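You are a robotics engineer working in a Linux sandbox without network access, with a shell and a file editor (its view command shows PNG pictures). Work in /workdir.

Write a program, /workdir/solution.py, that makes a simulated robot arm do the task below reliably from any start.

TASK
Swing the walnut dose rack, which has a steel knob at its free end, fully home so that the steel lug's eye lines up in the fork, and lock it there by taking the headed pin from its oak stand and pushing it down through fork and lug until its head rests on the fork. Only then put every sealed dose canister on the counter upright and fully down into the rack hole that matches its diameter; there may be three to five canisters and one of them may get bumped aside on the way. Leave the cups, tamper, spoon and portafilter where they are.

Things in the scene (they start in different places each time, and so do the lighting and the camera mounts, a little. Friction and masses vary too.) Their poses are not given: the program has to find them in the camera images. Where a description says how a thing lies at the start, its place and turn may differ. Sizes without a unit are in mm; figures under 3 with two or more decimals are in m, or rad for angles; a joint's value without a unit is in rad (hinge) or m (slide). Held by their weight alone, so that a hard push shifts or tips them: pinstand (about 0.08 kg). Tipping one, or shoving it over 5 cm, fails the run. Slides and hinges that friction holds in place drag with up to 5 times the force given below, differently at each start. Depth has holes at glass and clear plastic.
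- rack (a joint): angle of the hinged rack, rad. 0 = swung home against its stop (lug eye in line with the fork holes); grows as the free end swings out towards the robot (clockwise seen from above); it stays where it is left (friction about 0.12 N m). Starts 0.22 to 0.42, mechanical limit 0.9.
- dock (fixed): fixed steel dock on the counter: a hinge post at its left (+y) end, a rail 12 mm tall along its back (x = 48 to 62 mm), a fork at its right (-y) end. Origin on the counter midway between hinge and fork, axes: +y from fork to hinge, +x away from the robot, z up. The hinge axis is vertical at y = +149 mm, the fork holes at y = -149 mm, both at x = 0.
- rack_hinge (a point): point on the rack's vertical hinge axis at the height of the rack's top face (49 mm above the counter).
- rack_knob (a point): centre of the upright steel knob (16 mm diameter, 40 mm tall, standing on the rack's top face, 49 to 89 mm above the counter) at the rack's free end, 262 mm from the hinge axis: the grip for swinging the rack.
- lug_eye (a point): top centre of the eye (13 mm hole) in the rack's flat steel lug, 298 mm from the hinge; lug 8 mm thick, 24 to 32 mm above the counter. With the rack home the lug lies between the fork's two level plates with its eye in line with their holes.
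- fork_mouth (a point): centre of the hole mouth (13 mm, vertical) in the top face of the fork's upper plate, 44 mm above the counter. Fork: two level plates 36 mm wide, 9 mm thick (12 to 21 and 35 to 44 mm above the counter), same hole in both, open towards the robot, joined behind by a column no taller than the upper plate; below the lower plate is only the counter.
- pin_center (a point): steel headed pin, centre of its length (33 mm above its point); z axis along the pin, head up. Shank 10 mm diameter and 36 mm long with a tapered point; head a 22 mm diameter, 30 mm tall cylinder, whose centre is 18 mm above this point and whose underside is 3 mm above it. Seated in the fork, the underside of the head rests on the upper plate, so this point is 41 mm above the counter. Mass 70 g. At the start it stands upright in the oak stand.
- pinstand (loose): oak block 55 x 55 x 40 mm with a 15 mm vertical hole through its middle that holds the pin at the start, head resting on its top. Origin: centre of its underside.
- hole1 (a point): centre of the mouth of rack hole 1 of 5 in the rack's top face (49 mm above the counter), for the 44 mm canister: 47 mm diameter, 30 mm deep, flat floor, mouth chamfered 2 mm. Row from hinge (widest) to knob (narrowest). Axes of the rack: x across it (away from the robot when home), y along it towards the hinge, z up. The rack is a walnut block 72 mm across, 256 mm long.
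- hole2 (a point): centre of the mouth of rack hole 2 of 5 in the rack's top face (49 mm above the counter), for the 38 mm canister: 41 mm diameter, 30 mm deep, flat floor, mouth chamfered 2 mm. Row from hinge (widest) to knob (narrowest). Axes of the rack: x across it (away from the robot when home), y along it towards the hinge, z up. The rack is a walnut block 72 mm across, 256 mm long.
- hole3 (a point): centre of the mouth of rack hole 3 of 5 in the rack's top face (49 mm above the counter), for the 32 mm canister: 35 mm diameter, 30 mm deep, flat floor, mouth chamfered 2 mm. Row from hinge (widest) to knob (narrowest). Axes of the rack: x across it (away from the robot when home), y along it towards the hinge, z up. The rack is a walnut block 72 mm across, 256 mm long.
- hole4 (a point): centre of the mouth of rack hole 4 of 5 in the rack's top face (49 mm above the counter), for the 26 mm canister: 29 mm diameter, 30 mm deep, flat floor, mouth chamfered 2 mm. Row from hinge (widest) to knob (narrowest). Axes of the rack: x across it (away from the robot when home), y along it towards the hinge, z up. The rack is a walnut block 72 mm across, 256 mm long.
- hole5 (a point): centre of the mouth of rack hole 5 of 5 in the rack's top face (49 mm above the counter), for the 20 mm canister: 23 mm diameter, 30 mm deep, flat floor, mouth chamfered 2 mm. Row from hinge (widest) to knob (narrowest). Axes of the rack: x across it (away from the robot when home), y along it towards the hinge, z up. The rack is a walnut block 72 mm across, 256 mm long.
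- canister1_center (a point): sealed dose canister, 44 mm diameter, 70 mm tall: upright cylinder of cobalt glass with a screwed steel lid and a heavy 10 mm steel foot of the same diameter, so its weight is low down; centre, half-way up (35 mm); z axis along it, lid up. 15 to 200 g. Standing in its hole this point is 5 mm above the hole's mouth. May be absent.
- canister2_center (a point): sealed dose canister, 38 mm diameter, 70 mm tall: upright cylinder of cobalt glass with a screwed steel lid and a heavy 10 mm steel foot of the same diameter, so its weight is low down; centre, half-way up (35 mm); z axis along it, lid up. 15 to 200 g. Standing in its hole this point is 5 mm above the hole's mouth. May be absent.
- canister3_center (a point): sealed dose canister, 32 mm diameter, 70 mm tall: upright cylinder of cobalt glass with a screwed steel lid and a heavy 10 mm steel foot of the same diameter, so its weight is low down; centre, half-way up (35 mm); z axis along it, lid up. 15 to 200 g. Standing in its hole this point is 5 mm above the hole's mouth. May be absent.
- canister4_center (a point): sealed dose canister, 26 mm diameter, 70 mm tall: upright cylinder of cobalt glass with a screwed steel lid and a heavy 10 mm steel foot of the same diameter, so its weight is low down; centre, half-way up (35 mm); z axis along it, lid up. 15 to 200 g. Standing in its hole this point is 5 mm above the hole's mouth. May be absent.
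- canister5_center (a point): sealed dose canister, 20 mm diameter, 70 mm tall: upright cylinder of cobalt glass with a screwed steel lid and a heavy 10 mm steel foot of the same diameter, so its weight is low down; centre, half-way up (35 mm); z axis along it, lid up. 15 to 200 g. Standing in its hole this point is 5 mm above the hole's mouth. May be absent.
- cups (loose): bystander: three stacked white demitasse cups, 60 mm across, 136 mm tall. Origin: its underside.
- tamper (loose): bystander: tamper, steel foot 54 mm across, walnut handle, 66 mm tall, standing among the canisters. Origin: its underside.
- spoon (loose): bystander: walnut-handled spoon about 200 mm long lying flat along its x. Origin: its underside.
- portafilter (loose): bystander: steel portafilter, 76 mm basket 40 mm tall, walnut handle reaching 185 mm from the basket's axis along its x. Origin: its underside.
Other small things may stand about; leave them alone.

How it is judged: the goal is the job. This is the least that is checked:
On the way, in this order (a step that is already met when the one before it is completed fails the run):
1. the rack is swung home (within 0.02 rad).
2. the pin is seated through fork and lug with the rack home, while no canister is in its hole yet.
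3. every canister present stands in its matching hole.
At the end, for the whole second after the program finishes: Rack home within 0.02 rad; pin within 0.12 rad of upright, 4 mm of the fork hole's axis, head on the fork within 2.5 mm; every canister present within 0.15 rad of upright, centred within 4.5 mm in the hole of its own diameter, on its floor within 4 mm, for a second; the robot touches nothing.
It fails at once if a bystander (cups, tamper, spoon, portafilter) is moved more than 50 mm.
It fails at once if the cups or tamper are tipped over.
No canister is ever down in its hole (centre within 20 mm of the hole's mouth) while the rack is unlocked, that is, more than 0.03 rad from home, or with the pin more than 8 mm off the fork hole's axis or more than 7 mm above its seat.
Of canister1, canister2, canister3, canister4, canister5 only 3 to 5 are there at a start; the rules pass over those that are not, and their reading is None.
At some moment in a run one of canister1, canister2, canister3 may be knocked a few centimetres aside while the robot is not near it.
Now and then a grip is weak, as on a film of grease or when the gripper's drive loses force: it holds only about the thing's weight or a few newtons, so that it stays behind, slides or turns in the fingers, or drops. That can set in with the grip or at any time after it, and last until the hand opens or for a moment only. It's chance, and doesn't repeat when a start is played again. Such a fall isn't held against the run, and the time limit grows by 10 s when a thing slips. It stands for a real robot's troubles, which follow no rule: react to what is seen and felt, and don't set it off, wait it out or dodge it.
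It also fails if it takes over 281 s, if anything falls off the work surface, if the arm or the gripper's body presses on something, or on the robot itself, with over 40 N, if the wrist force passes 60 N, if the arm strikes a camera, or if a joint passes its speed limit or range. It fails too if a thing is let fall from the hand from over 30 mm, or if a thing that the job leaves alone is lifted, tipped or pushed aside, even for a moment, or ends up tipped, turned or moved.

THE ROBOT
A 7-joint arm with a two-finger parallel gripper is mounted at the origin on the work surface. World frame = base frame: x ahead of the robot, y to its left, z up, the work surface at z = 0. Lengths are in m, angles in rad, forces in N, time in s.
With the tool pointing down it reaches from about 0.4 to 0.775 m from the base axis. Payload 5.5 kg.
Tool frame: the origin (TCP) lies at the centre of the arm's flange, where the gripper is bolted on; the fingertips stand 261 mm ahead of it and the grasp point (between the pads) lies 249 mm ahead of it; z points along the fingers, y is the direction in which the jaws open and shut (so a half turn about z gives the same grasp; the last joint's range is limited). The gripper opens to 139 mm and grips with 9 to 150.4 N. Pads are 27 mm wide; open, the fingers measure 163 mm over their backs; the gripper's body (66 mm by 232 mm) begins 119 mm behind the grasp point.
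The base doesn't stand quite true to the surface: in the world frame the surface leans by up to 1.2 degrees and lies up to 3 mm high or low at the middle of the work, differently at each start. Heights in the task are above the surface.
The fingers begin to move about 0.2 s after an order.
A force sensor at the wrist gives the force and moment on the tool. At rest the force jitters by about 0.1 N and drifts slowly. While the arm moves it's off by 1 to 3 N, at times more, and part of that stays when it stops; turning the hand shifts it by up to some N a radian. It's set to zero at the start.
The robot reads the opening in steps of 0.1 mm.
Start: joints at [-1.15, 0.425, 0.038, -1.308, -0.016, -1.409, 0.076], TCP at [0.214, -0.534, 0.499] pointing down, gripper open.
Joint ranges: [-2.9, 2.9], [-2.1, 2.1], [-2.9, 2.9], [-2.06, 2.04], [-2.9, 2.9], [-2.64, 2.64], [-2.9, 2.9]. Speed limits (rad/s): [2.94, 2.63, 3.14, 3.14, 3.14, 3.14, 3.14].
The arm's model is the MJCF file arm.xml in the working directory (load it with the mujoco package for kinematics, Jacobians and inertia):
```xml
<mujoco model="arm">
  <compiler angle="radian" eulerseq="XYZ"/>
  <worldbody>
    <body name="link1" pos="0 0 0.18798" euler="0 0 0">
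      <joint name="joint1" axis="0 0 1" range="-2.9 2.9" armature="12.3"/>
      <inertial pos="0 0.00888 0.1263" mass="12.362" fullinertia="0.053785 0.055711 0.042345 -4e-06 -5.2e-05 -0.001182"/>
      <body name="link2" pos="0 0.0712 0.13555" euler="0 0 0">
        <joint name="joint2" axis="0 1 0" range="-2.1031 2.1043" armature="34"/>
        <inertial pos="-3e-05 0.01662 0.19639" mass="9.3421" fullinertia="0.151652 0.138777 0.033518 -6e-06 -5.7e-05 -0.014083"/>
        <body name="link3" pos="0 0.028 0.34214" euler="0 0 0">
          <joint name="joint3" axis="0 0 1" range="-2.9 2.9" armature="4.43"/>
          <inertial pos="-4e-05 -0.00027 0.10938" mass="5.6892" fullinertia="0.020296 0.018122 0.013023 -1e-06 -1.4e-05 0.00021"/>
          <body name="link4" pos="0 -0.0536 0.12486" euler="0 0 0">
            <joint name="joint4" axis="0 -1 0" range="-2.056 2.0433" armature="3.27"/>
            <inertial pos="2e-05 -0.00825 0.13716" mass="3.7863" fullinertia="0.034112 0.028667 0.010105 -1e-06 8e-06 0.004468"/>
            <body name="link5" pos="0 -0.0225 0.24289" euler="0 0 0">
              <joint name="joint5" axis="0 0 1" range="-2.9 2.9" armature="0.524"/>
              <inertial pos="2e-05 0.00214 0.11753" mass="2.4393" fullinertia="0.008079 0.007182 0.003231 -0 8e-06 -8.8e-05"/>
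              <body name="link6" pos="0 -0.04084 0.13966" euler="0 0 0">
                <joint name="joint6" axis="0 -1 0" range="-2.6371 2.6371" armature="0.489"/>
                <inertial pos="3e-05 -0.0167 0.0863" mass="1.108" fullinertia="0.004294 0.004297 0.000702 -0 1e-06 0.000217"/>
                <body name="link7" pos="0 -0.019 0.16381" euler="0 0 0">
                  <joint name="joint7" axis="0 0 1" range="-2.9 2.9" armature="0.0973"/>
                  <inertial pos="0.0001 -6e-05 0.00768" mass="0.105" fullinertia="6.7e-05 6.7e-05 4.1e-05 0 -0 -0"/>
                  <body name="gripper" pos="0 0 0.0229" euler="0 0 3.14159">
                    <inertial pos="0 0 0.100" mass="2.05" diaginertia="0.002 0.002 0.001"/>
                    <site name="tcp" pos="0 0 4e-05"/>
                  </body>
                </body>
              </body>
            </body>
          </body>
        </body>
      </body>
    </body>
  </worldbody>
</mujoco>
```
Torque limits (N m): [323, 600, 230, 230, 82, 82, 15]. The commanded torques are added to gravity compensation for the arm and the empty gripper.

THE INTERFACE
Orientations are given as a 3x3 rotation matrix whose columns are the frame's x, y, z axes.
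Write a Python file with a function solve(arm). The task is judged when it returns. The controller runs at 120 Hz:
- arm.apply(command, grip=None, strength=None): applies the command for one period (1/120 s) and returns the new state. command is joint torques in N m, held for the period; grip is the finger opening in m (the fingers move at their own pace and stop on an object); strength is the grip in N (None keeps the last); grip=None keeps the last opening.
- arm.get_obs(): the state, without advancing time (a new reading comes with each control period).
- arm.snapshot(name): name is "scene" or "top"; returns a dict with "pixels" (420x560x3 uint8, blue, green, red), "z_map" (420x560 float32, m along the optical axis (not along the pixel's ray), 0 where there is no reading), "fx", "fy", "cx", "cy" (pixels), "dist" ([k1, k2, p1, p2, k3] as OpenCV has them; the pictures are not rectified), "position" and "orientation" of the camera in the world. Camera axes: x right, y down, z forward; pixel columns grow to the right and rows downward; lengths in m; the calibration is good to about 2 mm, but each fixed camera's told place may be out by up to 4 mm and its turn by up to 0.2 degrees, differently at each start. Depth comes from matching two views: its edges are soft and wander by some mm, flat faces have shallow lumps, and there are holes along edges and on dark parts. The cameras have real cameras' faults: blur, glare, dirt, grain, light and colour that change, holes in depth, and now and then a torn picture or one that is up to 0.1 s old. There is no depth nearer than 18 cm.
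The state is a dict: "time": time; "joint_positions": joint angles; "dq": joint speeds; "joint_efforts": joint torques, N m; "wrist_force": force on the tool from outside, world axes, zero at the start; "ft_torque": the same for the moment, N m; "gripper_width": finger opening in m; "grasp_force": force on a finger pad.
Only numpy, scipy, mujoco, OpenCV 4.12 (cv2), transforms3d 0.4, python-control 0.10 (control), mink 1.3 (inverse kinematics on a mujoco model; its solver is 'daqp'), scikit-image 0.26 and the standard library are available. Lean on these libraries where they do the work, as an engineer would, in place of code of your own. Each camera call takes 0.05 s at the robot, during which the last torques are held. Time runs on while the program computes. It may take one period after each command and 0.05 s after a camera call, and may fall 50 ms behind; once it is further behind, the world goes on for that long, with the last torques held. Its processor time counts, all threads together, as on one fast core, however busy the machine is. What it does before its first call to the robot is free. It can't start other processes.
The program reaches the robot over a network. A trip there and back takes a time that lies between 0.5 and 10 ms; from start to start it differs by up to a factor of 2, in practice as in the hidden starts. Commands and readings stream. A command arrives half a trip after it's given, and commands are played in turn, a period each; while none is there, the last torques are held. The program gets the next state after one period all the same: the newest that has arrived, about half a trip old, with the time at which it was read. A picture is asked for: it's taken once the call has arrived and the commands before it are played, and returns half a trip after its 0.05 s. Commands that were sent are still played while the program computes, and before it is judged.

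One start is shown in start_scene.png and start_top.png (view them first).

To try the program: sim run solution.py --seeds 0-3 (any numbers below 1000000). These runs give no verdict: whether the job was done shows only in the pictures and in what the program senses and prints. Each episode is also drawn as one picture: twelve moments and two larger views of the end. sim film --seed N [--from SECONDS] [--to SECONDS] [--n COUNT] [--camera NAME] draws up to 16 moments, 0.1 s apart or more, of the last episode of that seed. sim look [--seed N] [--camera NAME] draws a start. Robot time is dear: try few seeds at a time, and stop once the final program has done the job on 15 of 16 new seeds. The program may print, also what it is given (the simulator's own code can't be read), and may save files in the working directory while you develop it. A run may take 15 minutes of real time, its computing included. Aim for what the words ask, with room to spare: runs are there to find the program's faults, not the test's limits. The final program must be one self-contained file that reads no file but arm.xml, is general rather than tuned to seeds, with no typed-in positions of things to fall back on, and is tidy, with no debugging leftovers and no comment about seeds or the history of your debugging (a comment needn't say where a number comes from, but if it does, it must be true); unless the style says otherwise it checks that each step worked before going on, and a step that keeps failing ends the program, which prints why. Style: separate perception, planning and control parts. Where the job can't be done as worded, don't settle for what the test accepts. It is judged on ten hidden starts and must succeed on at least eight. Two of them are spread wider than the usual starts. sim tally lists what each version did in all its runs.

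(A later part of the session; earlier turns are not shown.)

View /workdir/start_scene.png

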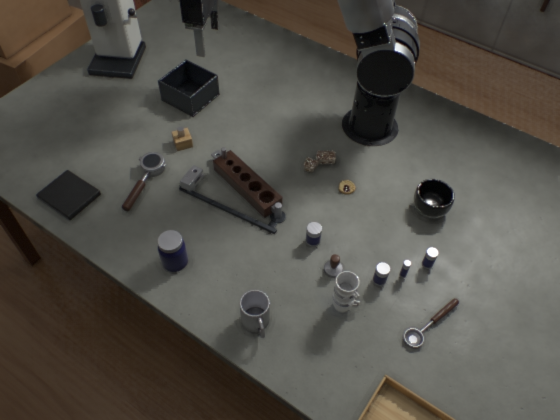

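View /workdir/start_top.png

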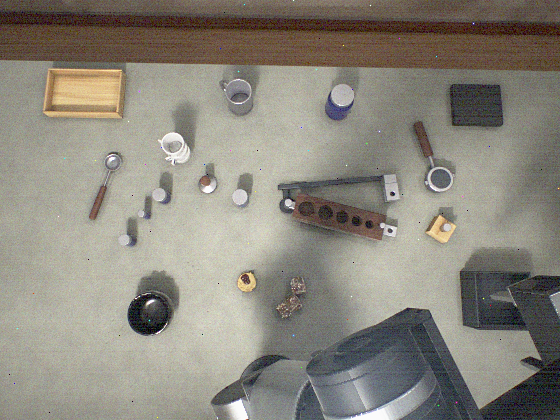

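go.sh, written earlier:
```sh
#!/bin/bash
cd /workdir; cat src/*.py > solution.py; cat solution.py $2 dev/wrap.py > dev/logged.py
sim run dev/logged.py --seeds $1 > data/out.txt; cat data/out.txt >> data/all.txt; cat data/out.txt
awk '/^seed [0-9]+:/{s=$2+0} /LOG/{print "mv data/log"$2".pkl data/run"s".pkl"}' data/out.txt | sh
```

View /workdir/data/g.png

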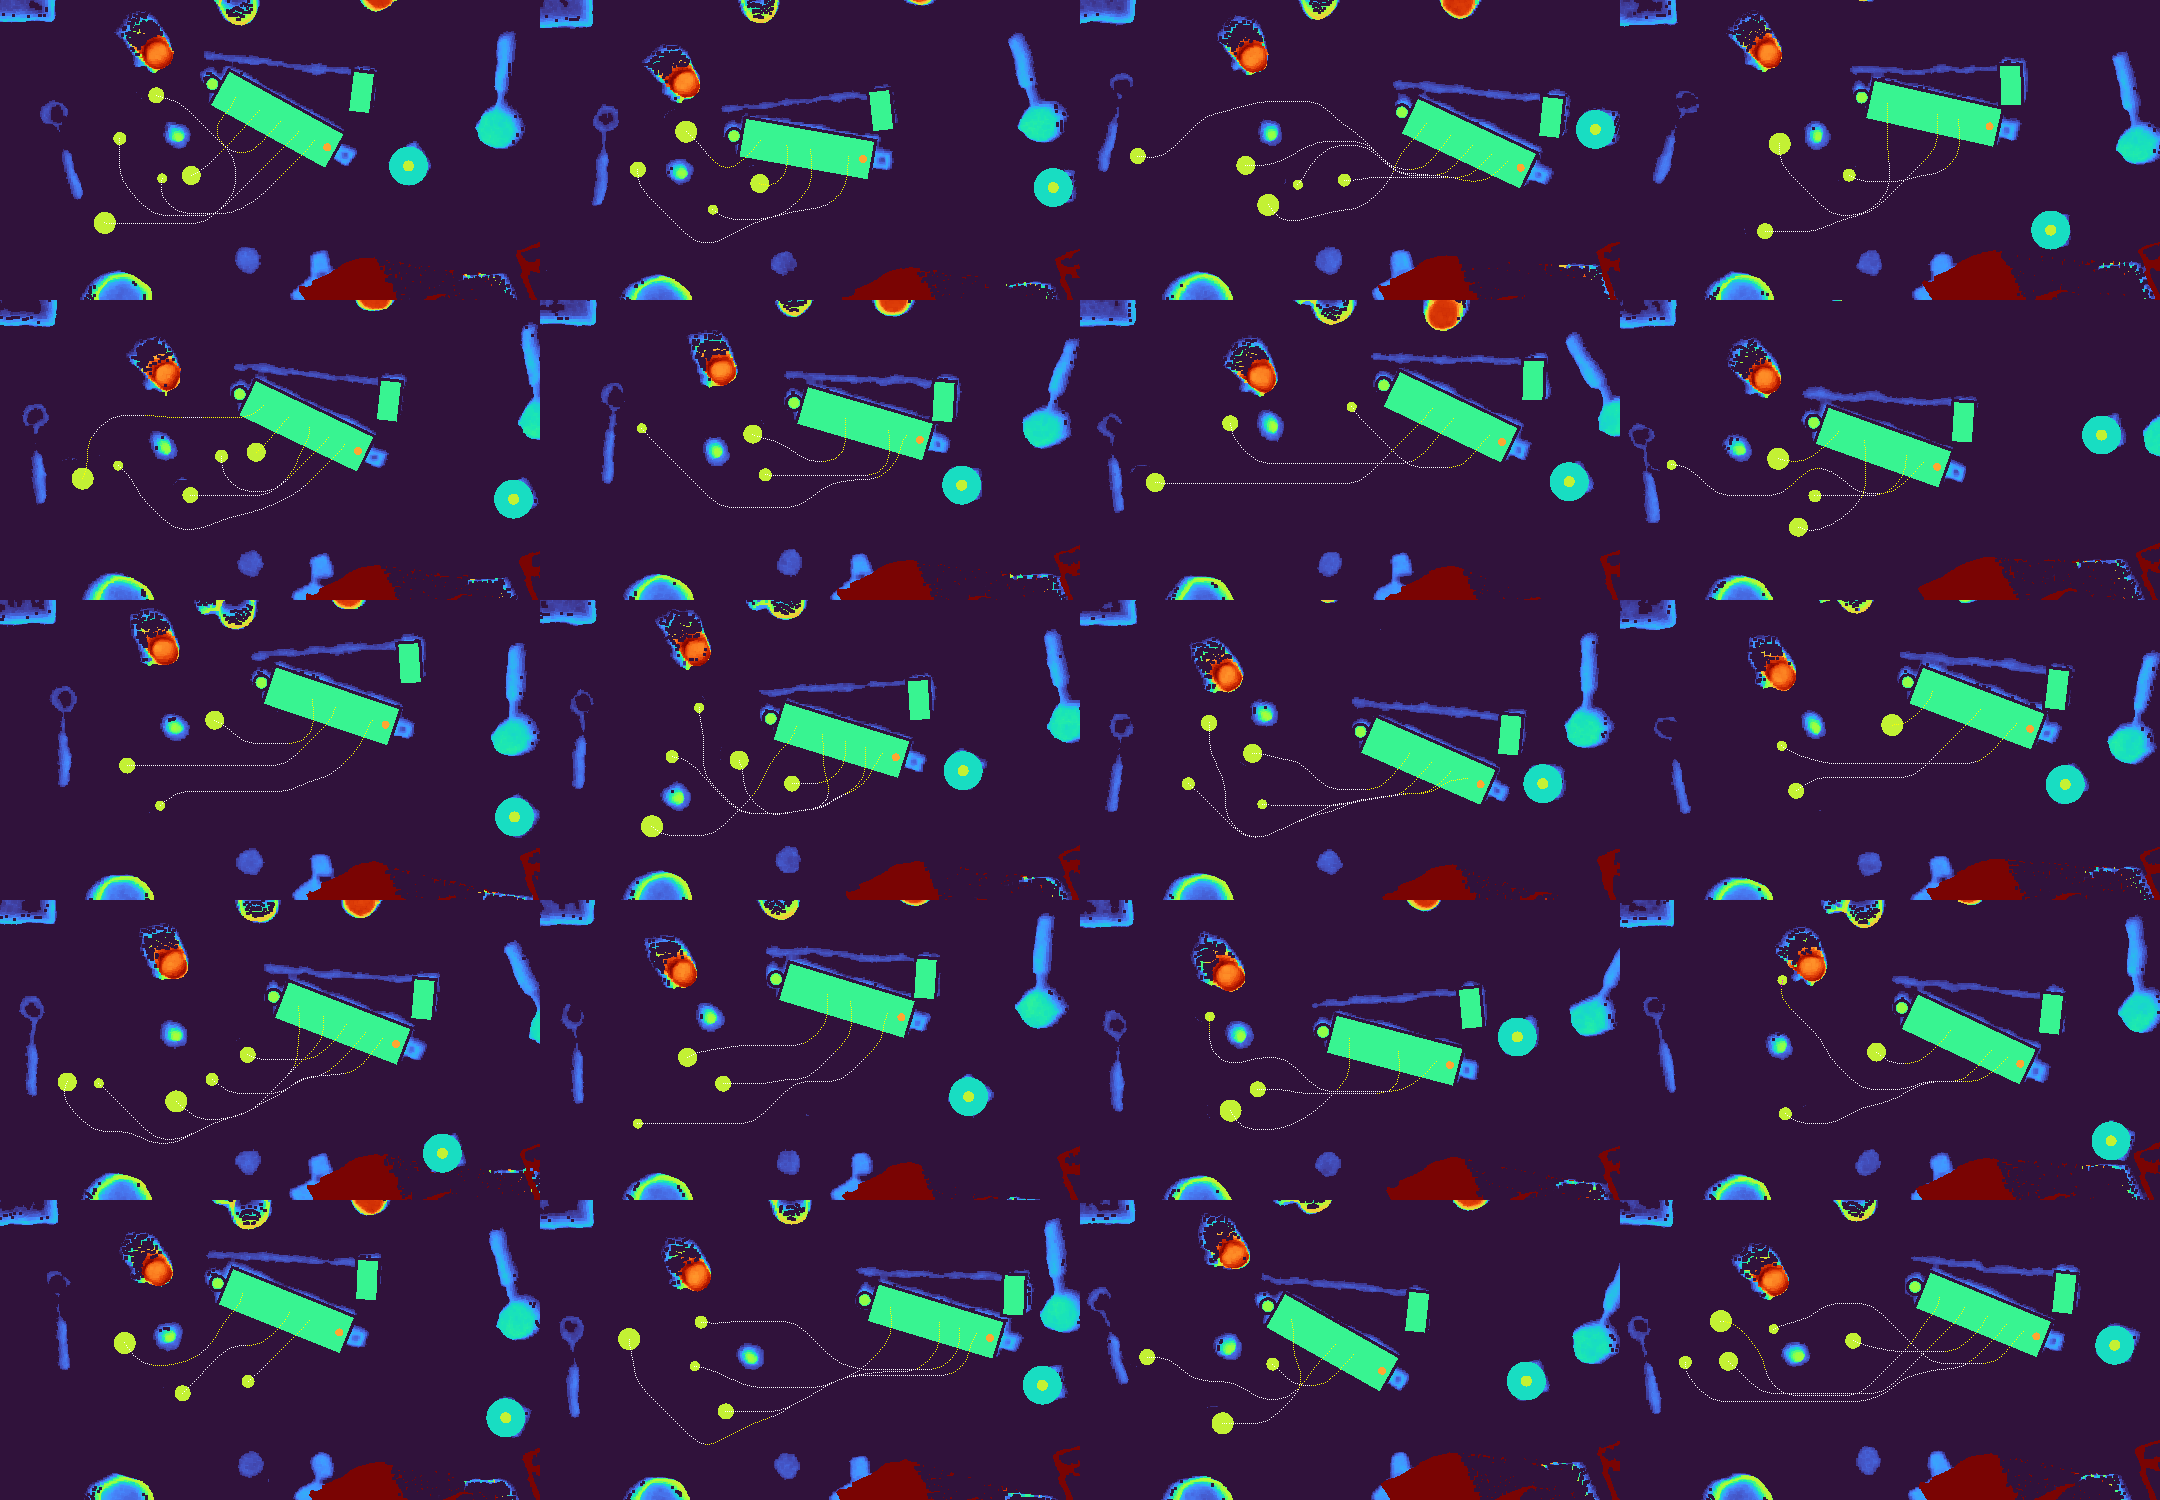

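```bash
cd /workdir; python - <<'E'
p='src/b_perc.py';s=open(p).read()
s=s.replace("""    keep = cv2.blur(view.height, (3, 3)) > 0.006
""","""    robot = ndimage.maximum_filter(view.height, 9) > 0.2
    keep = (cv2.blur(view.height, (3, 3)) > 0.006) & ~robot
""")
open(p,'w').write(s)
E
time dev/go.sh 0
```

```text
seed 0: ran (42.22 s, 2.43 s of it while the program computed)
  peaks (forces smoothed over 0.04 s; joint_speed as a share of its limit): {'wrist_N': 19.0, 'joint_speed': 0.69}
  printed:
       0.7 s  rack found, 0.38 rad from home
       6.3 s  touch correction [0.  0.  2.7] mm
      10.4 s  the knob w 15.8 off 3.59
      10.4 s  touch correction [-1.7 -3.1  0. ] mm
      16.1 s  the hinge post w 21.5 off -4.06
      16.1 s  touch correction [-3.6  2.   0. ] mm
      24.3 s  swing 0.0088 [-6.92994856  2.31343825  1.98459962] 0.015327
      28.1 s  pick pin Upright(xy=array([ 0.48734274, -0.23853153]), diameter=np.float64(0.022), top=0.07) [np.float64(2.2689280275926285), np.float64(3.839724354387525)] 0.04
      33.4 s  w 20.7 [ 0.   -0.05  1.13]
      38.0 s  w 20.1 [ 0.36 -0.2   2.17]
      40.2 s  [ -3.3967006   -1.76028735 -11.43098071] 0.020124
      40.7 s  stopped: the load slipped
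    LOG 66414
seed 0 drawn, picture: /workdir/pics/film_25_0.png
1 run

real	1m5.458s
user	0m0.061s
sys	0m0.004s
```

```bash
cd /workdir; cat > dev/pl.py <<'E'
import pickle,numpy as np,sys
import matplotlib;matplotlib.use('Agg');import matplotlib.pyplot as P
L,S=pickle.load(open(f'data/run{sys.argv[1]}.pkl','rb'));L=L[(L[:,0]>float(sys.argv[2]))&(L[:,0]<float(sys.argv[3]))];t=L[:,0]
f,a=P.subplots(6,figsize=(18,13),sharex=True)
a[0].plot(t,L[:,8]*1e3,t,(L[:,6]-L[0,6])*1e3,t,(L[:,7]-L[0,7])*1e3);a[0].set_ylim(-100,200);a[1].plot(t,(L[:,1:4]-L[:,6:9])*1e3);a[1].set_ylim(-2,2);a[2].plot(t,L[:,9:12]);a[3].plot(t,L[:,12]*1e3,t,L[:,14]*1e3);a[3].set_ylim(0,62);a[4].plot(t,L[:,13]);a[5].plot(t,L[:,18:21])
for x,n in zip(a,'z,dx,dy err force width gf torque'.split()):x.grid();x.set_ylabel(n)
P.tight_layout();P.savefig('data/p.png',dpi=90)
E
python dev/pl.py 0 3 42; sim film --seed 0 --from 30 --to 42 --n 9
```

View /workdir/data/p.png

View /workdir/pics/film_25_0.png

```text
picture: /workdir/pics/part_0_0.png
```

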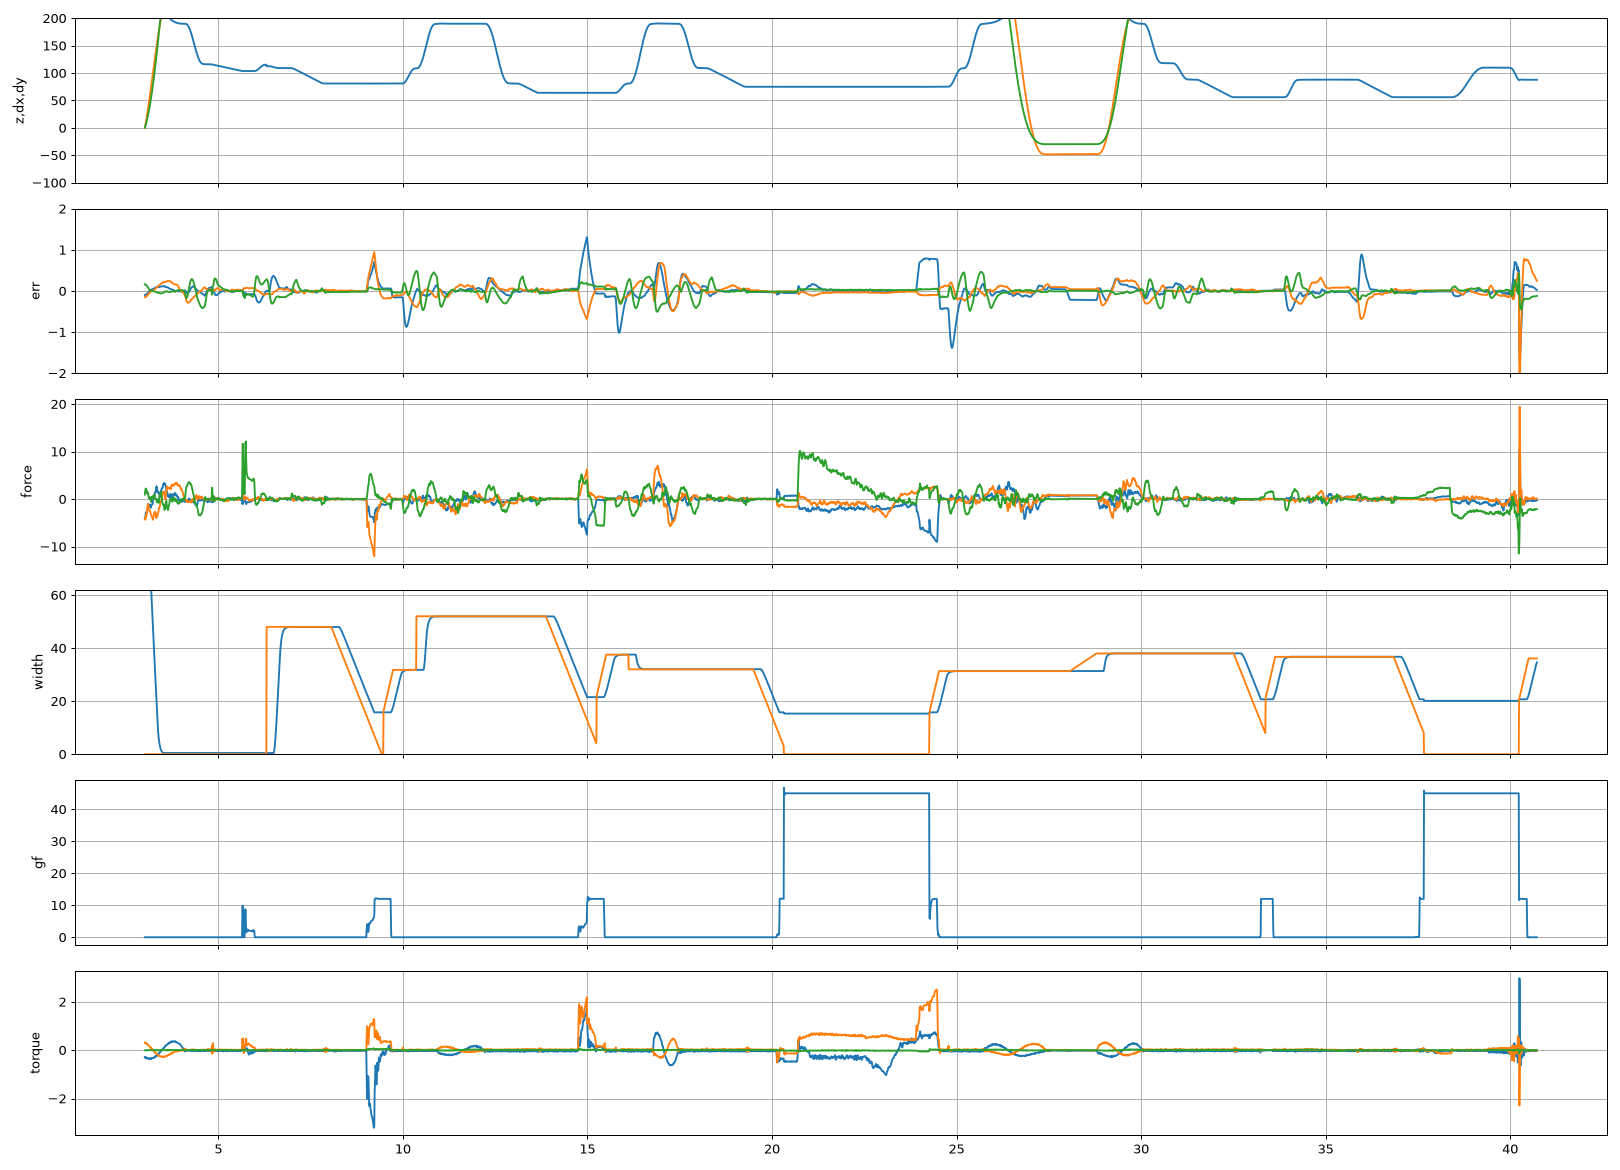

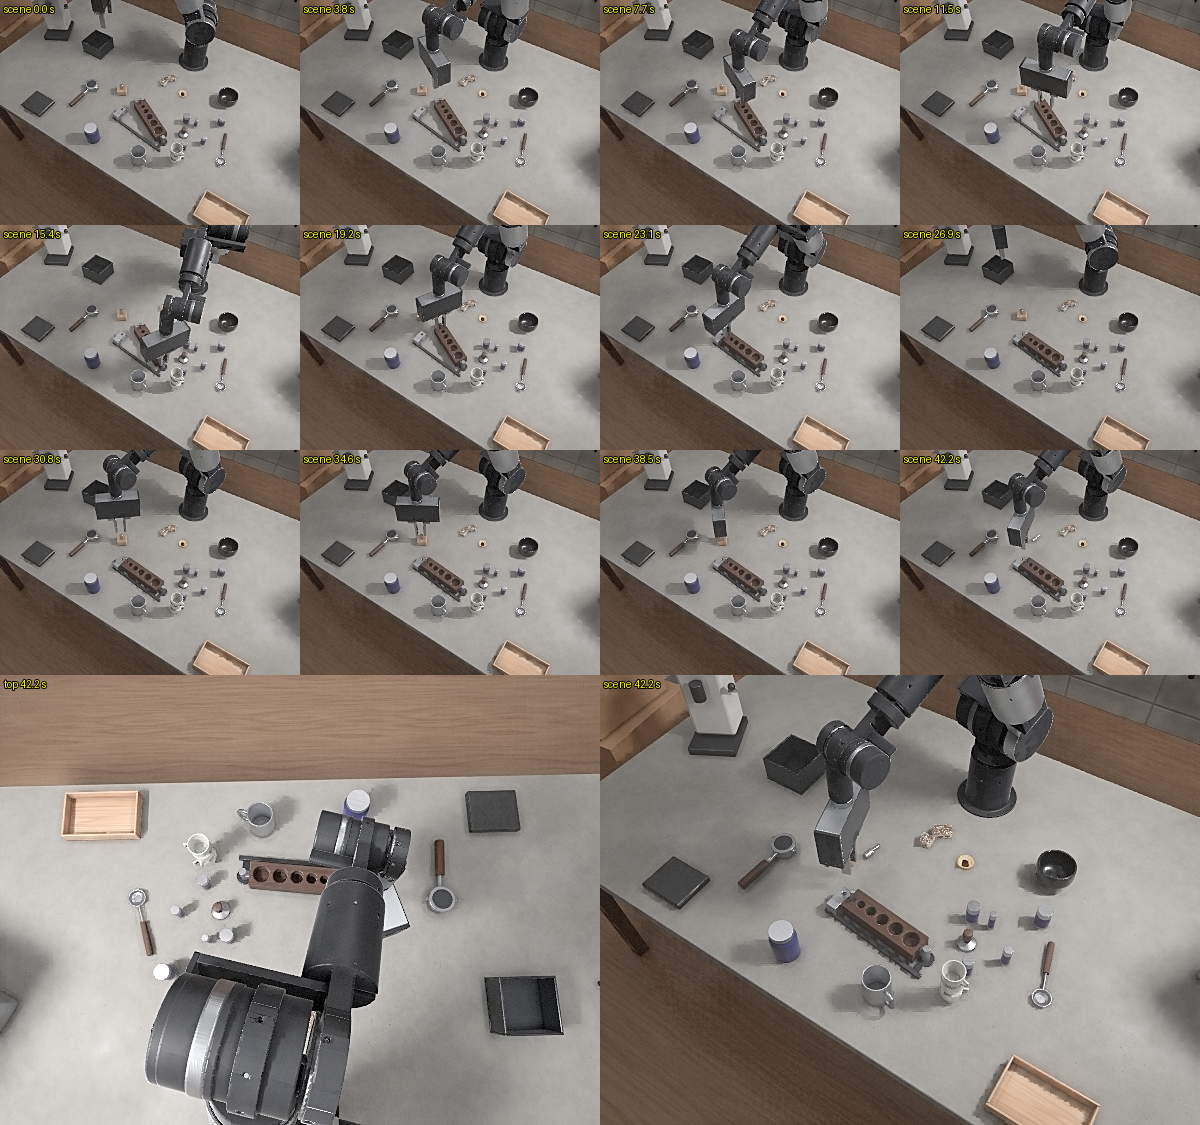

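```bash
cd /workdir; python - <<'E'
import pickle,numpy as np
np.set_printoptions(precision=2,suppress=True,linewidth=150)
L,S=pickle.load(open('data/run0.pkl','rb'));L=L[(L[:,0]>23.75)&(L[:,0]<24.6)]
print(np.c_[L[:,0],(L[:,6:8]-L[0,6:8])*1e3,L[:,9:12],L[:,12]*1e3][::4])
p='src/d_ctl.py';s=open(p).read()
a=s.index("    def run(self, path");b=s.index("    def move_z")
s=s[:a]+'''    def run(self, path, seconds, ramp, stop=None):
        """Follow path(0..1), which takes `seconds` at full pace. False if stop() cut it short."""
        ramp = np.hanning(round(ramp / PERIOD))
        pace = np.convolve(np.ones(int(seconds / PERIOD) + 1), ramp)
        for u in np.cumsum(pace) / pace.sum():
            self.step(path(u))
            if stop and stop():
                return False
        return True

    def follow(self, poses, speed, stop=None):
        """Move through the poses at `speed`, slower where the path bends or the hand turns."""
        poses = np.vstack([self.target, poses])
        steps = np.diff(poses, axis=0)
        bends = np.linalg.norm(np.diff(steps[:, :3], axis=0, prepend=steps[:1, :3]), axis=1)
        seconds = np.max([np.linalg.norm(steps[:, :3], axis=1) / speed, np.sqrt(bends / 0.5),
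                          np.abs(steps[:, 3]) / 1.7, np.abs(steps[:, 4]) / 0.6], axis=0)
        times = np.r_[0, np.cumsum(ndimage.gaussian_filter1d(seconds, 2) + 1e-4)]
        return self.run(interpolate.CubicSpline(times / times[-1], poses), times[-1], 0.4, stop)

'''+s[b:]
s=s.replace("[0.35, 0.8, 0.3], (change[3] - change[1]) / 1.0, change[4] / 0.5])\n        self.run(arc, np.hypot(seconds.max(), 0.5))","[0.5, 1.1, 0.4], (change[3] - change[1]) / 1.6, change[4] / 0.6])\n        self.run(arc, seconds.max(), 0.7)")
s=s.replace("TRAVEL_HEIGHT, 0.2)","TRAVEL_HEIGHT, 0.3)").replace("pose[2], 0.18)","pose[2], 0.25)")
open(p,'w').write(s)
p='src/a_head.py';s=open(p).read()
s=s.replace("import ndimage, optimize","import interpolate, ndimage, optimize");open(p,'w').write(s)
p='src/c_plan.py';s=open(p).read()
s=s.replace("cell_of(track))], 7)","cell_of(track))], 9)").replace("gaussian_filter1d(z, 2)","gaussian_filter1d(z, 2.5)");open(p,'w').write(s)
p='src/e_job.py';s=open(p).read()
s=s.replace("np.c_[path, yaws, 0 * yaws], 0.11","np.c_[path, yaws, 0 * yaws][1:], 0.15").replace("path[0, 2], 0.06","path[0, 2], 0.08")
s=s.replace("""            robot.release()
            raise Failure("the load slipped")""","""            raise Failure("the load slipped")""")
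s=s.replace("""        rack.angle = np.arctan2(*(robot.position[:2] - rack.hinge)[::-1])
        stopped = len(pushes) >= 30 and abs(robot.width - KNOB_DIAMETER) < 0.001
""","""        stopped = len(pushes) >= 30 and abs(robot.width - KNOB_DIAMETER) < 0.002
        self.say(f"pushed {np.arctan2(*(robot.position[:2] - rack.hinge)[::-1])-rack.home:.4f}")
        while stopped and push > 1.0 and robot.time < deadline:
            angle -= 0.003 * PERIOD / KNOB_ARM
            robot.step(hand_pose(rack.point(KNOB_ARM, angle=angle), robot.target[2], angle + skew))
            push = -robot.force[:2] @ heading(angle + np.pi / 2)
        rack.angle = np.arctan2(*(robot.position[:2] - rack.hinge)[::-1])
""")
s=s.replace("""        rack = self.rack
        across = rack.home""","""        rack = self.rack
        r=fit_rack(scene.views[0],rack);self.say(f"vis {r.angle-rack.angle:.4f} {(r.hinge-rack.hinge)*1e3}")
        across = rack.home""")
open(p,'w').write(s)
E
time dev/go.sh 0
```

```text
[[23.76  0.    0.   -1.34  1.33 -0.6  15.33]
 [23.79  0.26 -0.03 -1.11  1.71 -1.01 15.33]
 [23.82  0.52 -0.06 -0.94  1.35 -0.7  15.33]
 [23.86  0.78 -0.09 -1.12  1.23 -0.95 15.33]
 [23.89  1.05 -0.13 -1.29  1.28 -1.07 15.33]
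 [23.93  1.18 -0.14 -2.61  1.38  0.29 15.33]
 [23.96  1.17 -0.14 -3.12  1.73  1.34 15.33]
 [23.99  1.19 -0.14 -4.39  2.04  1.55 15.33]
 [24.02  1.2  -0.14 -6.36  2.66  2.36 15.33]
 [24.06  1.2  -0.14 -6.14  2.17  2.21 15.33]
 [24.09  1.19 -0.14 -6.01  2.17  2.06 15.33]
 [24.12  1.2  -0.14 -6.56  2.29  2.42 15.33]
 [24.16  1.2  -0.14 -6.67  2.27  2.56 15.33]
 [24.19  1.2  -0.14 -6.74  2.32  2.79 15.33]
 [24.23  1.2  -0.14 -7.02  2.29  2.48 15.33]
 [24.26  1.2  -0.14 -6.93  2.31  1.98 15.33]
 [24.29  1.2  -0.15 -6.86  2.34  0.85 15.79]
 [24.32  1.2  -0.15 -7.59  2.43  1.7  15.79]
 [24.36  1.2  -0.15 -7.94  2.51  1.8  15.79]
 [24.39  1.2  -0.15 -8.05  2.58  2.52 15.79]
 [24.43  1.2  -0.15 -8.69  2.66  2.51 15.79]
 [24.46  1.2  -0.15 -8.96  2.34  2.47 15.79]
 [24.49  1.31 -0.17 -5.65  1.87  1.19 16.26]
 [24.52  1.89 -0.25 -1.72  0.3  -0.86 17.43]
 [24.56  2.4  -0.34  0.87 -0.24  0.3  19.07]
 [24.59  2.42 -0.34  0.33 -0.06  0.21 20.94]]
seed 0: stopped at 174.62 s: the program stopped with an error, or used up its computing time (174.62 s, 12.86 s of it while the program computed)
  peaks (forces smoothed over 0.04 s; joint_speed as a share of its limit): {'wrist_N': 18.99, 'joint_speed': 0.54}
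  printed:
    Traceback (most recent call last):
      File "/workdir/dev/logged.py", line 1094, in solve
        pickle.dump((np.array(L),S),open(f'/workdir/data/log{i}.pkl','wb'))
        ~~~~~~~~~~~^^^^^^^^^^^^^^^^^^^^^^^^^^^^^^^^^^^^^^^^^^^^^^^^^^^^^^^^
    OSError: [Errno 27] File too large
       0.7 s  rack found, 0.38 rad from home
       7.1 s  touch correction [0.  0.  2.7] mm
      11.3 s  the knob w 15.8 off 3.59
      11.3 s  touch correction [-1.7 -3.1  0. ] mm
      17.6 s  the hinge post w 21.5 off -4.06
      17.6 s  touch correction [-3.6  2.   0. ] mm
      26.3 s  pushed 0.0088
      26.7 s  swing 0.0087 [-0.6246919   1.34830578 -2.63532081] 0.015327
      31.3 s  vis -0.0011 [-0.64215157  0.5875886 ]
      31.3 s  pick pin Upright(xy=array([ 0.4875644 , -0.23821454]), diameter=np.float64(0.022), top=0.07) [np.float64(2.2689280275926285), np.float64(3.839724354387525)] 0.04
      38.2 s  w 20.7 [ 0.06 -0.02  0.7 ]
      43.0 s  w 20.1 [-0.02 -0.45  1.42]
      50.2 s  insert True [ 0.00562466  0.00745532 -0.35135723] [-0.4  0.4  5.1]
      55.4 s  [np.False_, np.False_, np.False_, np.False_, np.False_] True 5
      55.4 s  pick can Upright(xy=array([0.54214544, 0.33966372]), diameter=np.float64(0.026), top=0.07) [np.float64(1.7453292519943295), np.float64(3.316125578789226)] 0.04
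      62.8 s  w 25.7 [-0.08  0.17 -0.54]
      67.6 s  w 25.2 [-0.11  0.11 -0.04]
      76.7 s  insert True [ 0.07402892 -0.08023523  0.45167357] [-0.5  0.4  6.9]
      80.8 s  [np.False_, np.False_, np.False_, np.True_, np.False_] True 4
      80.8 s  pick can Upright(xy=array([0.3055131 , 0.37981038]), diameter=np.float64(0.044), top=0.07) [np.float64(2.007128639793479)] 0.02621279211996498
      88.9 s  w 43.3 [-0.23 -0.19  1.91]
      98.0 s  insert True [0.03699701 0.01965131 0.07441235] [-0.   0.9  7.4]
     103.2 s  [np.True_, np.False_, np.False_, np.True_, np.False_] True 3
     103.2 s  pick can Upright(xy=array([0.4684657 , 0.19635503]), diameter=np.float64(0.038), top=0.07) [np.float64(2.443460952792061), np.float64(4.014257279586958)] 0.01782722125852248
     111.0 s  w 37.7 [ 0.03 -0.02  0.75]
     115.7 s  w 37.3 [-0.04  0.01  2.41]
     122.4 s  insert True [0.05616242 0.0112073  0.02092483] [-0.1  0.2  5.1]
     127.3 s  [np.True_, np.True_, np.False_, np.True_, np.False_] True 2
     127.3 s  pick can Upright(xy=array([0.46237655, 0.25488915]), diameter=np.float64(0.02), top=0.07) [np.float64(1.832595714594046), np.float64(3.4033920413889422)] 0.04
     134.5 s  w 19.7 [ 0.04  0.04 -0.47]
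     139.3 s  w 19.2 [0.04 0.06 0.24]
     147.1 s  insert True [ 0.0190103  -0.01453092  0.29281197] [-0.2  0.   5.1]
     151.2 s  [np.True_, np.True_, np.False_, np.True_, np.True_] True 1
     151.2 s  pick can Upright(xy=array([0.62882687, 0.26604243]), diameter=np.float64(0.032), top=0.07) [np.float64(2.443460952792061), np.float64(4.014257279586958)] 0.013597079073848422
     158.1 s  w 31.7 [-0.04  0.16 -0.1 ]
     162.8 s  w 31.2 [ 0.16 -0.26 -0.08]
     170.2 s  insert True [ 0.02521788 -0.05351341  0.37888743] [-0.6  0.2  5.3]
     174.3 s  [np.True_, np.True_, np.True_, np.True_, np.True_] True 0
    LOG 66414
seed 0 drawn, picture: /workdir/pics/film_26_0.png
1 run

real	4m53.891s
user	0m0.049s
sys	0m0.023s
```

View /workdir/pics/film_26_0.png

```bash
cd /workdir; rm -f data/run0.pkl; python - <<'E'
p='dev/wrap.py';s=open(p).read()
s=s.replace("""    for _,_,r in S: r['z_map']=np.asarray(r['z_map'])
    pickle.dump((np.array(L),S),open(f'/workdir/data/log{i}.pkl','wb'))""","""    import os
    os.makedirs(f'/workdir/data/log{i}',exist_ok=True)
    pickle.dump(np.array(L),open(f'/workdir/data/log{i}/L.pkl','wb'))
    for k in range(0,len(S),8): pickle.dump(S[k:k+8],open(f'/workdir/data/log{i}/S{k:03d}.pkl','wb'))""")
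open(p,'w').write(s)
E
sed -i 's|print "mv data/log"$2".pkl data/run"s".pkl"|print "rm -rf data/run"s"; mv data/log"$2" data/run"s|' dev/go.sh
sed -i "s|L,S=pickle.load(open(f'data/run{sys.argv\[1\]}.pkl'|L=pickle.load(open(f'data/run{sys.argv[1]}/L.pkl'|" dev/pl.py
time dev/go.sh 11-14 | sed 's/np.float64//g;s/np\.//g' | cut -c1-170
```

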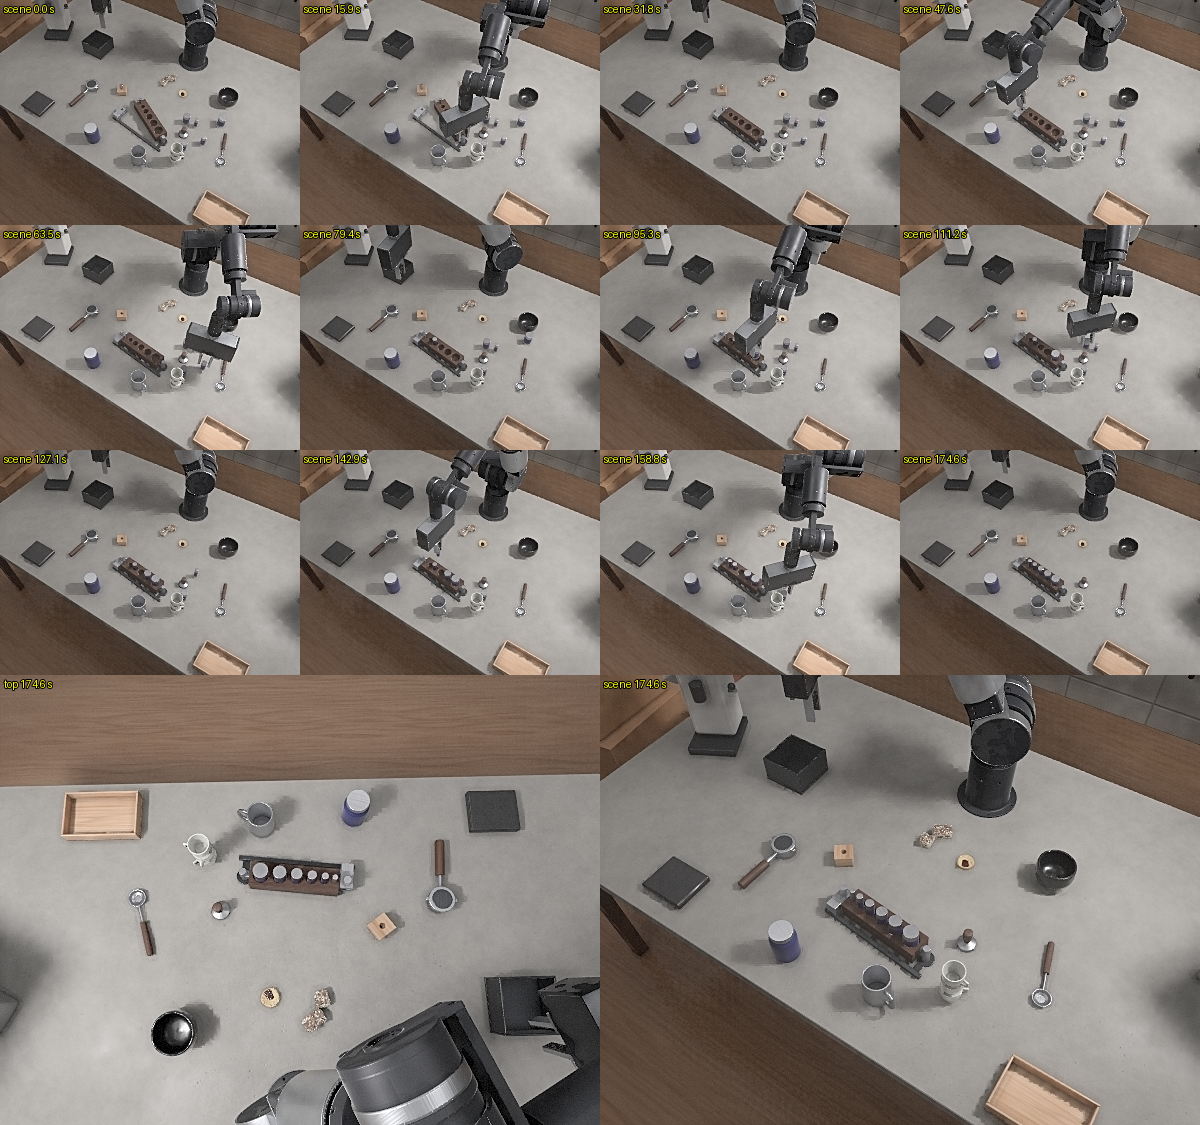

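```text
seed 11: ran (122.27 s, 5.83 s of it while the program computed)
  peaks (forces smoothed over 0.04 s; joint_speed as a share of its limit): {'wrist_N': 21.87, 'joint_speed': 0.54}
  printed:
       0.8 s  rack found, 0.25 rad from home
       7.7 s  touch correction [ 0.   0.  -2.8] mm
      11.9 s  the knob w 15.8 off -2.10
      11.9 s  touch correction [0.7 2.  0. ] mm
      18.2 s  the hinge post w 21.5 off 5.26
      18.2 s  touch correction [ 4.9 -1.9  0. ] mm
      26.1 s  pushed 0.0012
      26.5 s  swing 0.0011 [-0.74839902  1.55580114 14.18927493] 0.015327
      30.9 s  vis 0.0030 [-0.32970273 -0.02699638]
      30.9 s  pick pin Upright(xy=array([ 0.45052236, -0.31128535]), diameter=(0.022), top=0.07) [(2.356194490192345), (3.9269908169872414)] 0.04
      36.9 s  w 20.7 [ 0.03 -0.16  0.22]
      41.7 s  w 20.1 [ 0.08 -0.35  0.76]
      49.0 s  insert True [ 0.01800876 -0.05106955  0.33949457] [-0.3  0.6  6.6]
      53.1 s  [False_, False_, False_, False_, False_] True 3
      53.1 s  pick can Upright(xy=array([0.5684895 , 0.03483911]), diameter=(0.044), top=0.07) [(1.5707963267948966), (3.141592653589793)] 0.03273294730532313
      59.4 s  w 43.8 [ 0.06 -0.48 -0.  ]
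      64.2 s  w 43.3 [-0.69  0.35  2.77]
      70.5 s  insert True [0.0375969  0.04260941 0.03419541] [-0.7  0.3  6.9]
      74.5 s  [True_, False_, False_, False_, False_] True 2
      74.5 s  pick can Upright(xy=array([0.49102036, 0.23995299]), diameter=(0.032), top=0.07) [(2.007128639793479)] 0.01688838266215327
      81.6 s  w 31.2 [-0.31  0.32  0.48]
      90.4 s  insert True [-0.00032355 -0.12079881 -0.17822491] [-0.5 -0.   5. ]
      94.3 s  [True_, False_, True_, False_, False_] True 1
      94.3 s  pick can Upright(xy=array([0.52703296, 0.25499038]), diameter=(0.02), top=0.07) [(2.0943951023931953), (3.665191429188092)] 0.032642485146629124
     101.4 s  w 19.8 [ 0.02 -0.06 -0.2 ]
     106.2 s  w 19.2 [ 0.15 -0.01 -0.12]
     116.3 s  insert False [-0.01781765 -0.03520495 -3.01496244] [-0.3 -0.   3. ]
     120.3 s  [True_, False_, True_, False_, True_] True 0
    LOG 64746
seed 12: ran (179.34 s, 9.49 s of it while the program computed)
  peaks (forces smoothed over 0.04 s; joint_speed as a share of its limit): {'wrist_N': 19.4, 'joint_speed': 0.54}
  printed:
       0.7 s  rack found, 0.28 rad from home
       6.9 s  touch correction [0.  0.  2.2] mm
      11.1 s  the knob w 15.8 off 1.39
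      11.1 s  touch correction [-0.5 -1.3  0. ] mm
      17.2 s  the hinge post w 21.5 off -0.98
      17.2 s  touch correction [-0.9  0.4  0. ] mm
      25.4 s  pushed 0.0081
      25.8 s  swing 0.0080 [-0.76190398  1.00853667 -0.68586592] 0.015327
      30.3 s  vis -0.0004 [-0.79649943 -0.33730256]
      30.3 s  pick pin Upright(xy=array([ 0.31228853, -0.30524978]), diameter=(0.022), top=0.07) [(2.2689280275926285), (3.839724354387525)] 0.04
      36.6 s  w 20.7 [ 0.27 -0.17  0.5 ]
      41.4 s  w 20.1 [ 0.29 -0.45  1.86]
      49.7 s  insert True [ 0.03533997 -0.02687864 -0.34841479] [-0.1  0.6  5.4]
      53.9 s  [False_, False_, False_, False_, False_] True 5
      53.9 s  pick can Upright(xy=array([0.50901989, 0.08358147]), diameter=(0.032), top=0.07) [(2.0943951023931953), (3.665191429188092)] 0.03783392665909775
      60.4 s  w 31.7 [ 0.03  0.18 -0.1 ]
      65.2 s  w 31.2 [-0.   -0.03  1.7 ]
      72.5 s  insert True [ 0.06641382 -0.04706978  0.29319744] [-0.6  1.   5.9]
      77.0 s  [False_, False_, True_, False_, False_] True 4
      77.0 s  pick can Upright(xy=array([0.45962017, 0.15473923]), diameter=(0.026), top=0.07) [(2.007128639793479), (3.5779249665883754)] 0.03507966169926713
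      84.2 s  w 25.7 [-0.03  0.2   0.11]
      89.0 s  w 25.2 [0.04 0.26 1.8 ]
      96.7 s  insert True [ 0.01090073 -0.04784148  0.53431189] [-0.1  0.7  5.5]
     100.7 s  [False_, False_, True_, True_, False_] True 3
     100.7 s  pick can Upright(xy=array([0.45552127, 0.44502564]), diameter=(0.038), top=0.07) [(2.2689280275926285), (3.839724354387525)] 0.021779630164089223
     107.6 s  w 37.7 [-0.21  0.3   0.75]
     112.4 s  w 37.3 [ 0.04  0.04 -1.08]
     122.0 s  insert True [0.02655498 0.0137287  0.91170215] [-0.5  0.7  7.4]
     126.1 s  [False_, True_, True_, True_, False_] True 2
     126.1 s  pick can Upright(xy=array([0.4527828 , 0.38133507]), diameter=(0.02), top=0.07) [(1.7453292519943295), (3.316125578789226)] 0.04
     132.8 s  w 19.7 [-0.06 -0.12 -0.1 ]
     137.6 s  w 19.2 [ 0.1   0.02 -0.16]
     147.2 s  insert True [ 0.04132231 -0.08583357  1.01460657] [-0.4  0.4  6.6]
     151.4 s  [False_, True_, True_, True_, True_] True 1
     151.4 s  pick can Upright(xy=array([0.49057013, 0.23619167]), diameter=(0.044), top=0.07) [(2.2689280275926285), (3.839724354387525)] 0.013203609096890856
     158.3 s  w 43.8 [ 0.17 -0.01  0.92]
     163.1 s  w 43.3 [-0.09  0.04 -1.07]
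     171.9 s  insert False [ 0.11151575 -0.06687036 -2.9943314 ] [ 0.5 -0.2  3.1]
     176.7 s  [True_, True_, True_, True_, True_] True 0
    LOG 81186
seed 13: ran (13.93 s, 2.12 s of it while the program computed)
  peaks (forces smoothed over 0.04 s; joint_speed as a share of its limit): {'wrist_N': 21.28, 'joint_speed': 0.37}
  printed:
       0.7 s  rack found, 0.23 rad from home
      12.6 s  stopped: the knob's top was not felt
    LOG 81731
seed 14: ran (124.59 s, 7.11 s of it while the program computed)
  peaks (forces smoothed over 0.04 s; joint_speed as a share of its limit): {'wrist_N': 26.03, 'joint_speed': 0.54}
  printed:
       0.8 s  rack found, 0.35 rad from home
       7.0 s  touch correction [ 0.   0.  -0.1] mm
      11.2 s  the knob w 15.8 off 2.64
      11.2 s  touch correction [-0.7 -2.6  0. ] mm
      17.5 s  the hinge post w 21.5 off 3.42
      17.5 s  touch correction [ 3.3 -0.9  0. ] mm
      25.7 s  pushed -0.0051
      26.0 s  swing -0.0053 [-1.04761111  1.51275984 17.50950523] 0.015327
      30.6 s  vis 0.0002 [ 1.34825505 -0.40854586]
      30.6 s  pick pin Upright(xy=array([ 0.54475664, -0.2958214 ]), diameter=(0.022), top=0.07) [(2.356194490192345), (3.9269908169872414)] 0.04
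      36.7 s  w 20.7 [-0.06  0.03  0.97]
      41.5 s  w 20.1 [0.07 0.07 0.85]
      48.0 s  insert True [ 0.03345209 -0.03277526  0.09013276] [-0.3  1.   6. ]
      52.1 s  [False_, False_, False_, False_, False_] True 2
      52.1 s  pick can Upright(xy=array([0.58563199, 0.32018152]), diameter=(0.02), top=0.07) [(1.7453292519943295), (3.316125578789226)] 0.022091026081567437
      58.9 s  w 19.7 [ 0.17 -0.08  0.08]
      63.7 s  w 19.2 [0.03 0.19 1.31]
      72.8 s  insert True [ 0.02933153  0.00585506 -0.53361066] [-0.2  0.4  5.5]
      76.9 s  [False_, False_, False_, False_, True_] True 2
      76.9 s  pick can Upright(xy=array([0.39737511, 0.28004429]), diameter=(0.044), top=0.07) [(0.5235987755982988)] 0.01017130393087873
      84.3 s  w 43.3 [0.57 0.68 0.87]
      93.5 s  insert True [ 0.08793122 -0.00318183  0.00625541] [-0.4  0.3  7. ]
      98.4 s  [True_, False_, False_, False_, True_] True 1
      98.4 s  pick can Upright(xy=array([0.41677296, 0.24521985]), diameter=(0.032), top=0.07) [(1.832595714594046), (3.4033920413889422)] 0.04
     105.7 s  w 31.7 [-0.17 -0.   -0.33]
     110.5 s  w 31.2 [0.16 0.33 2.65]
     118.2 s  insert True [ 0.05274097 -0.03426532 -0.09138174] [-0.3  0.5  6.2]
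     122.3 s  [True_, False_, True_, False_, True_] True 0
    LOG 35304
seed 11 drawn, picture: /workdir/pics/film_30_11.png
seed 12 drawn, picture: /workdir/pics/film_30_12.png
seed 13 drawn, picture: /workdir/pics/film_30_13.png
seed 14 drawn, picture: /workdir/pics/film_30_14.png
4 run

real	4m44.461s
user	0m0.058s
sys	0m0.025s
```

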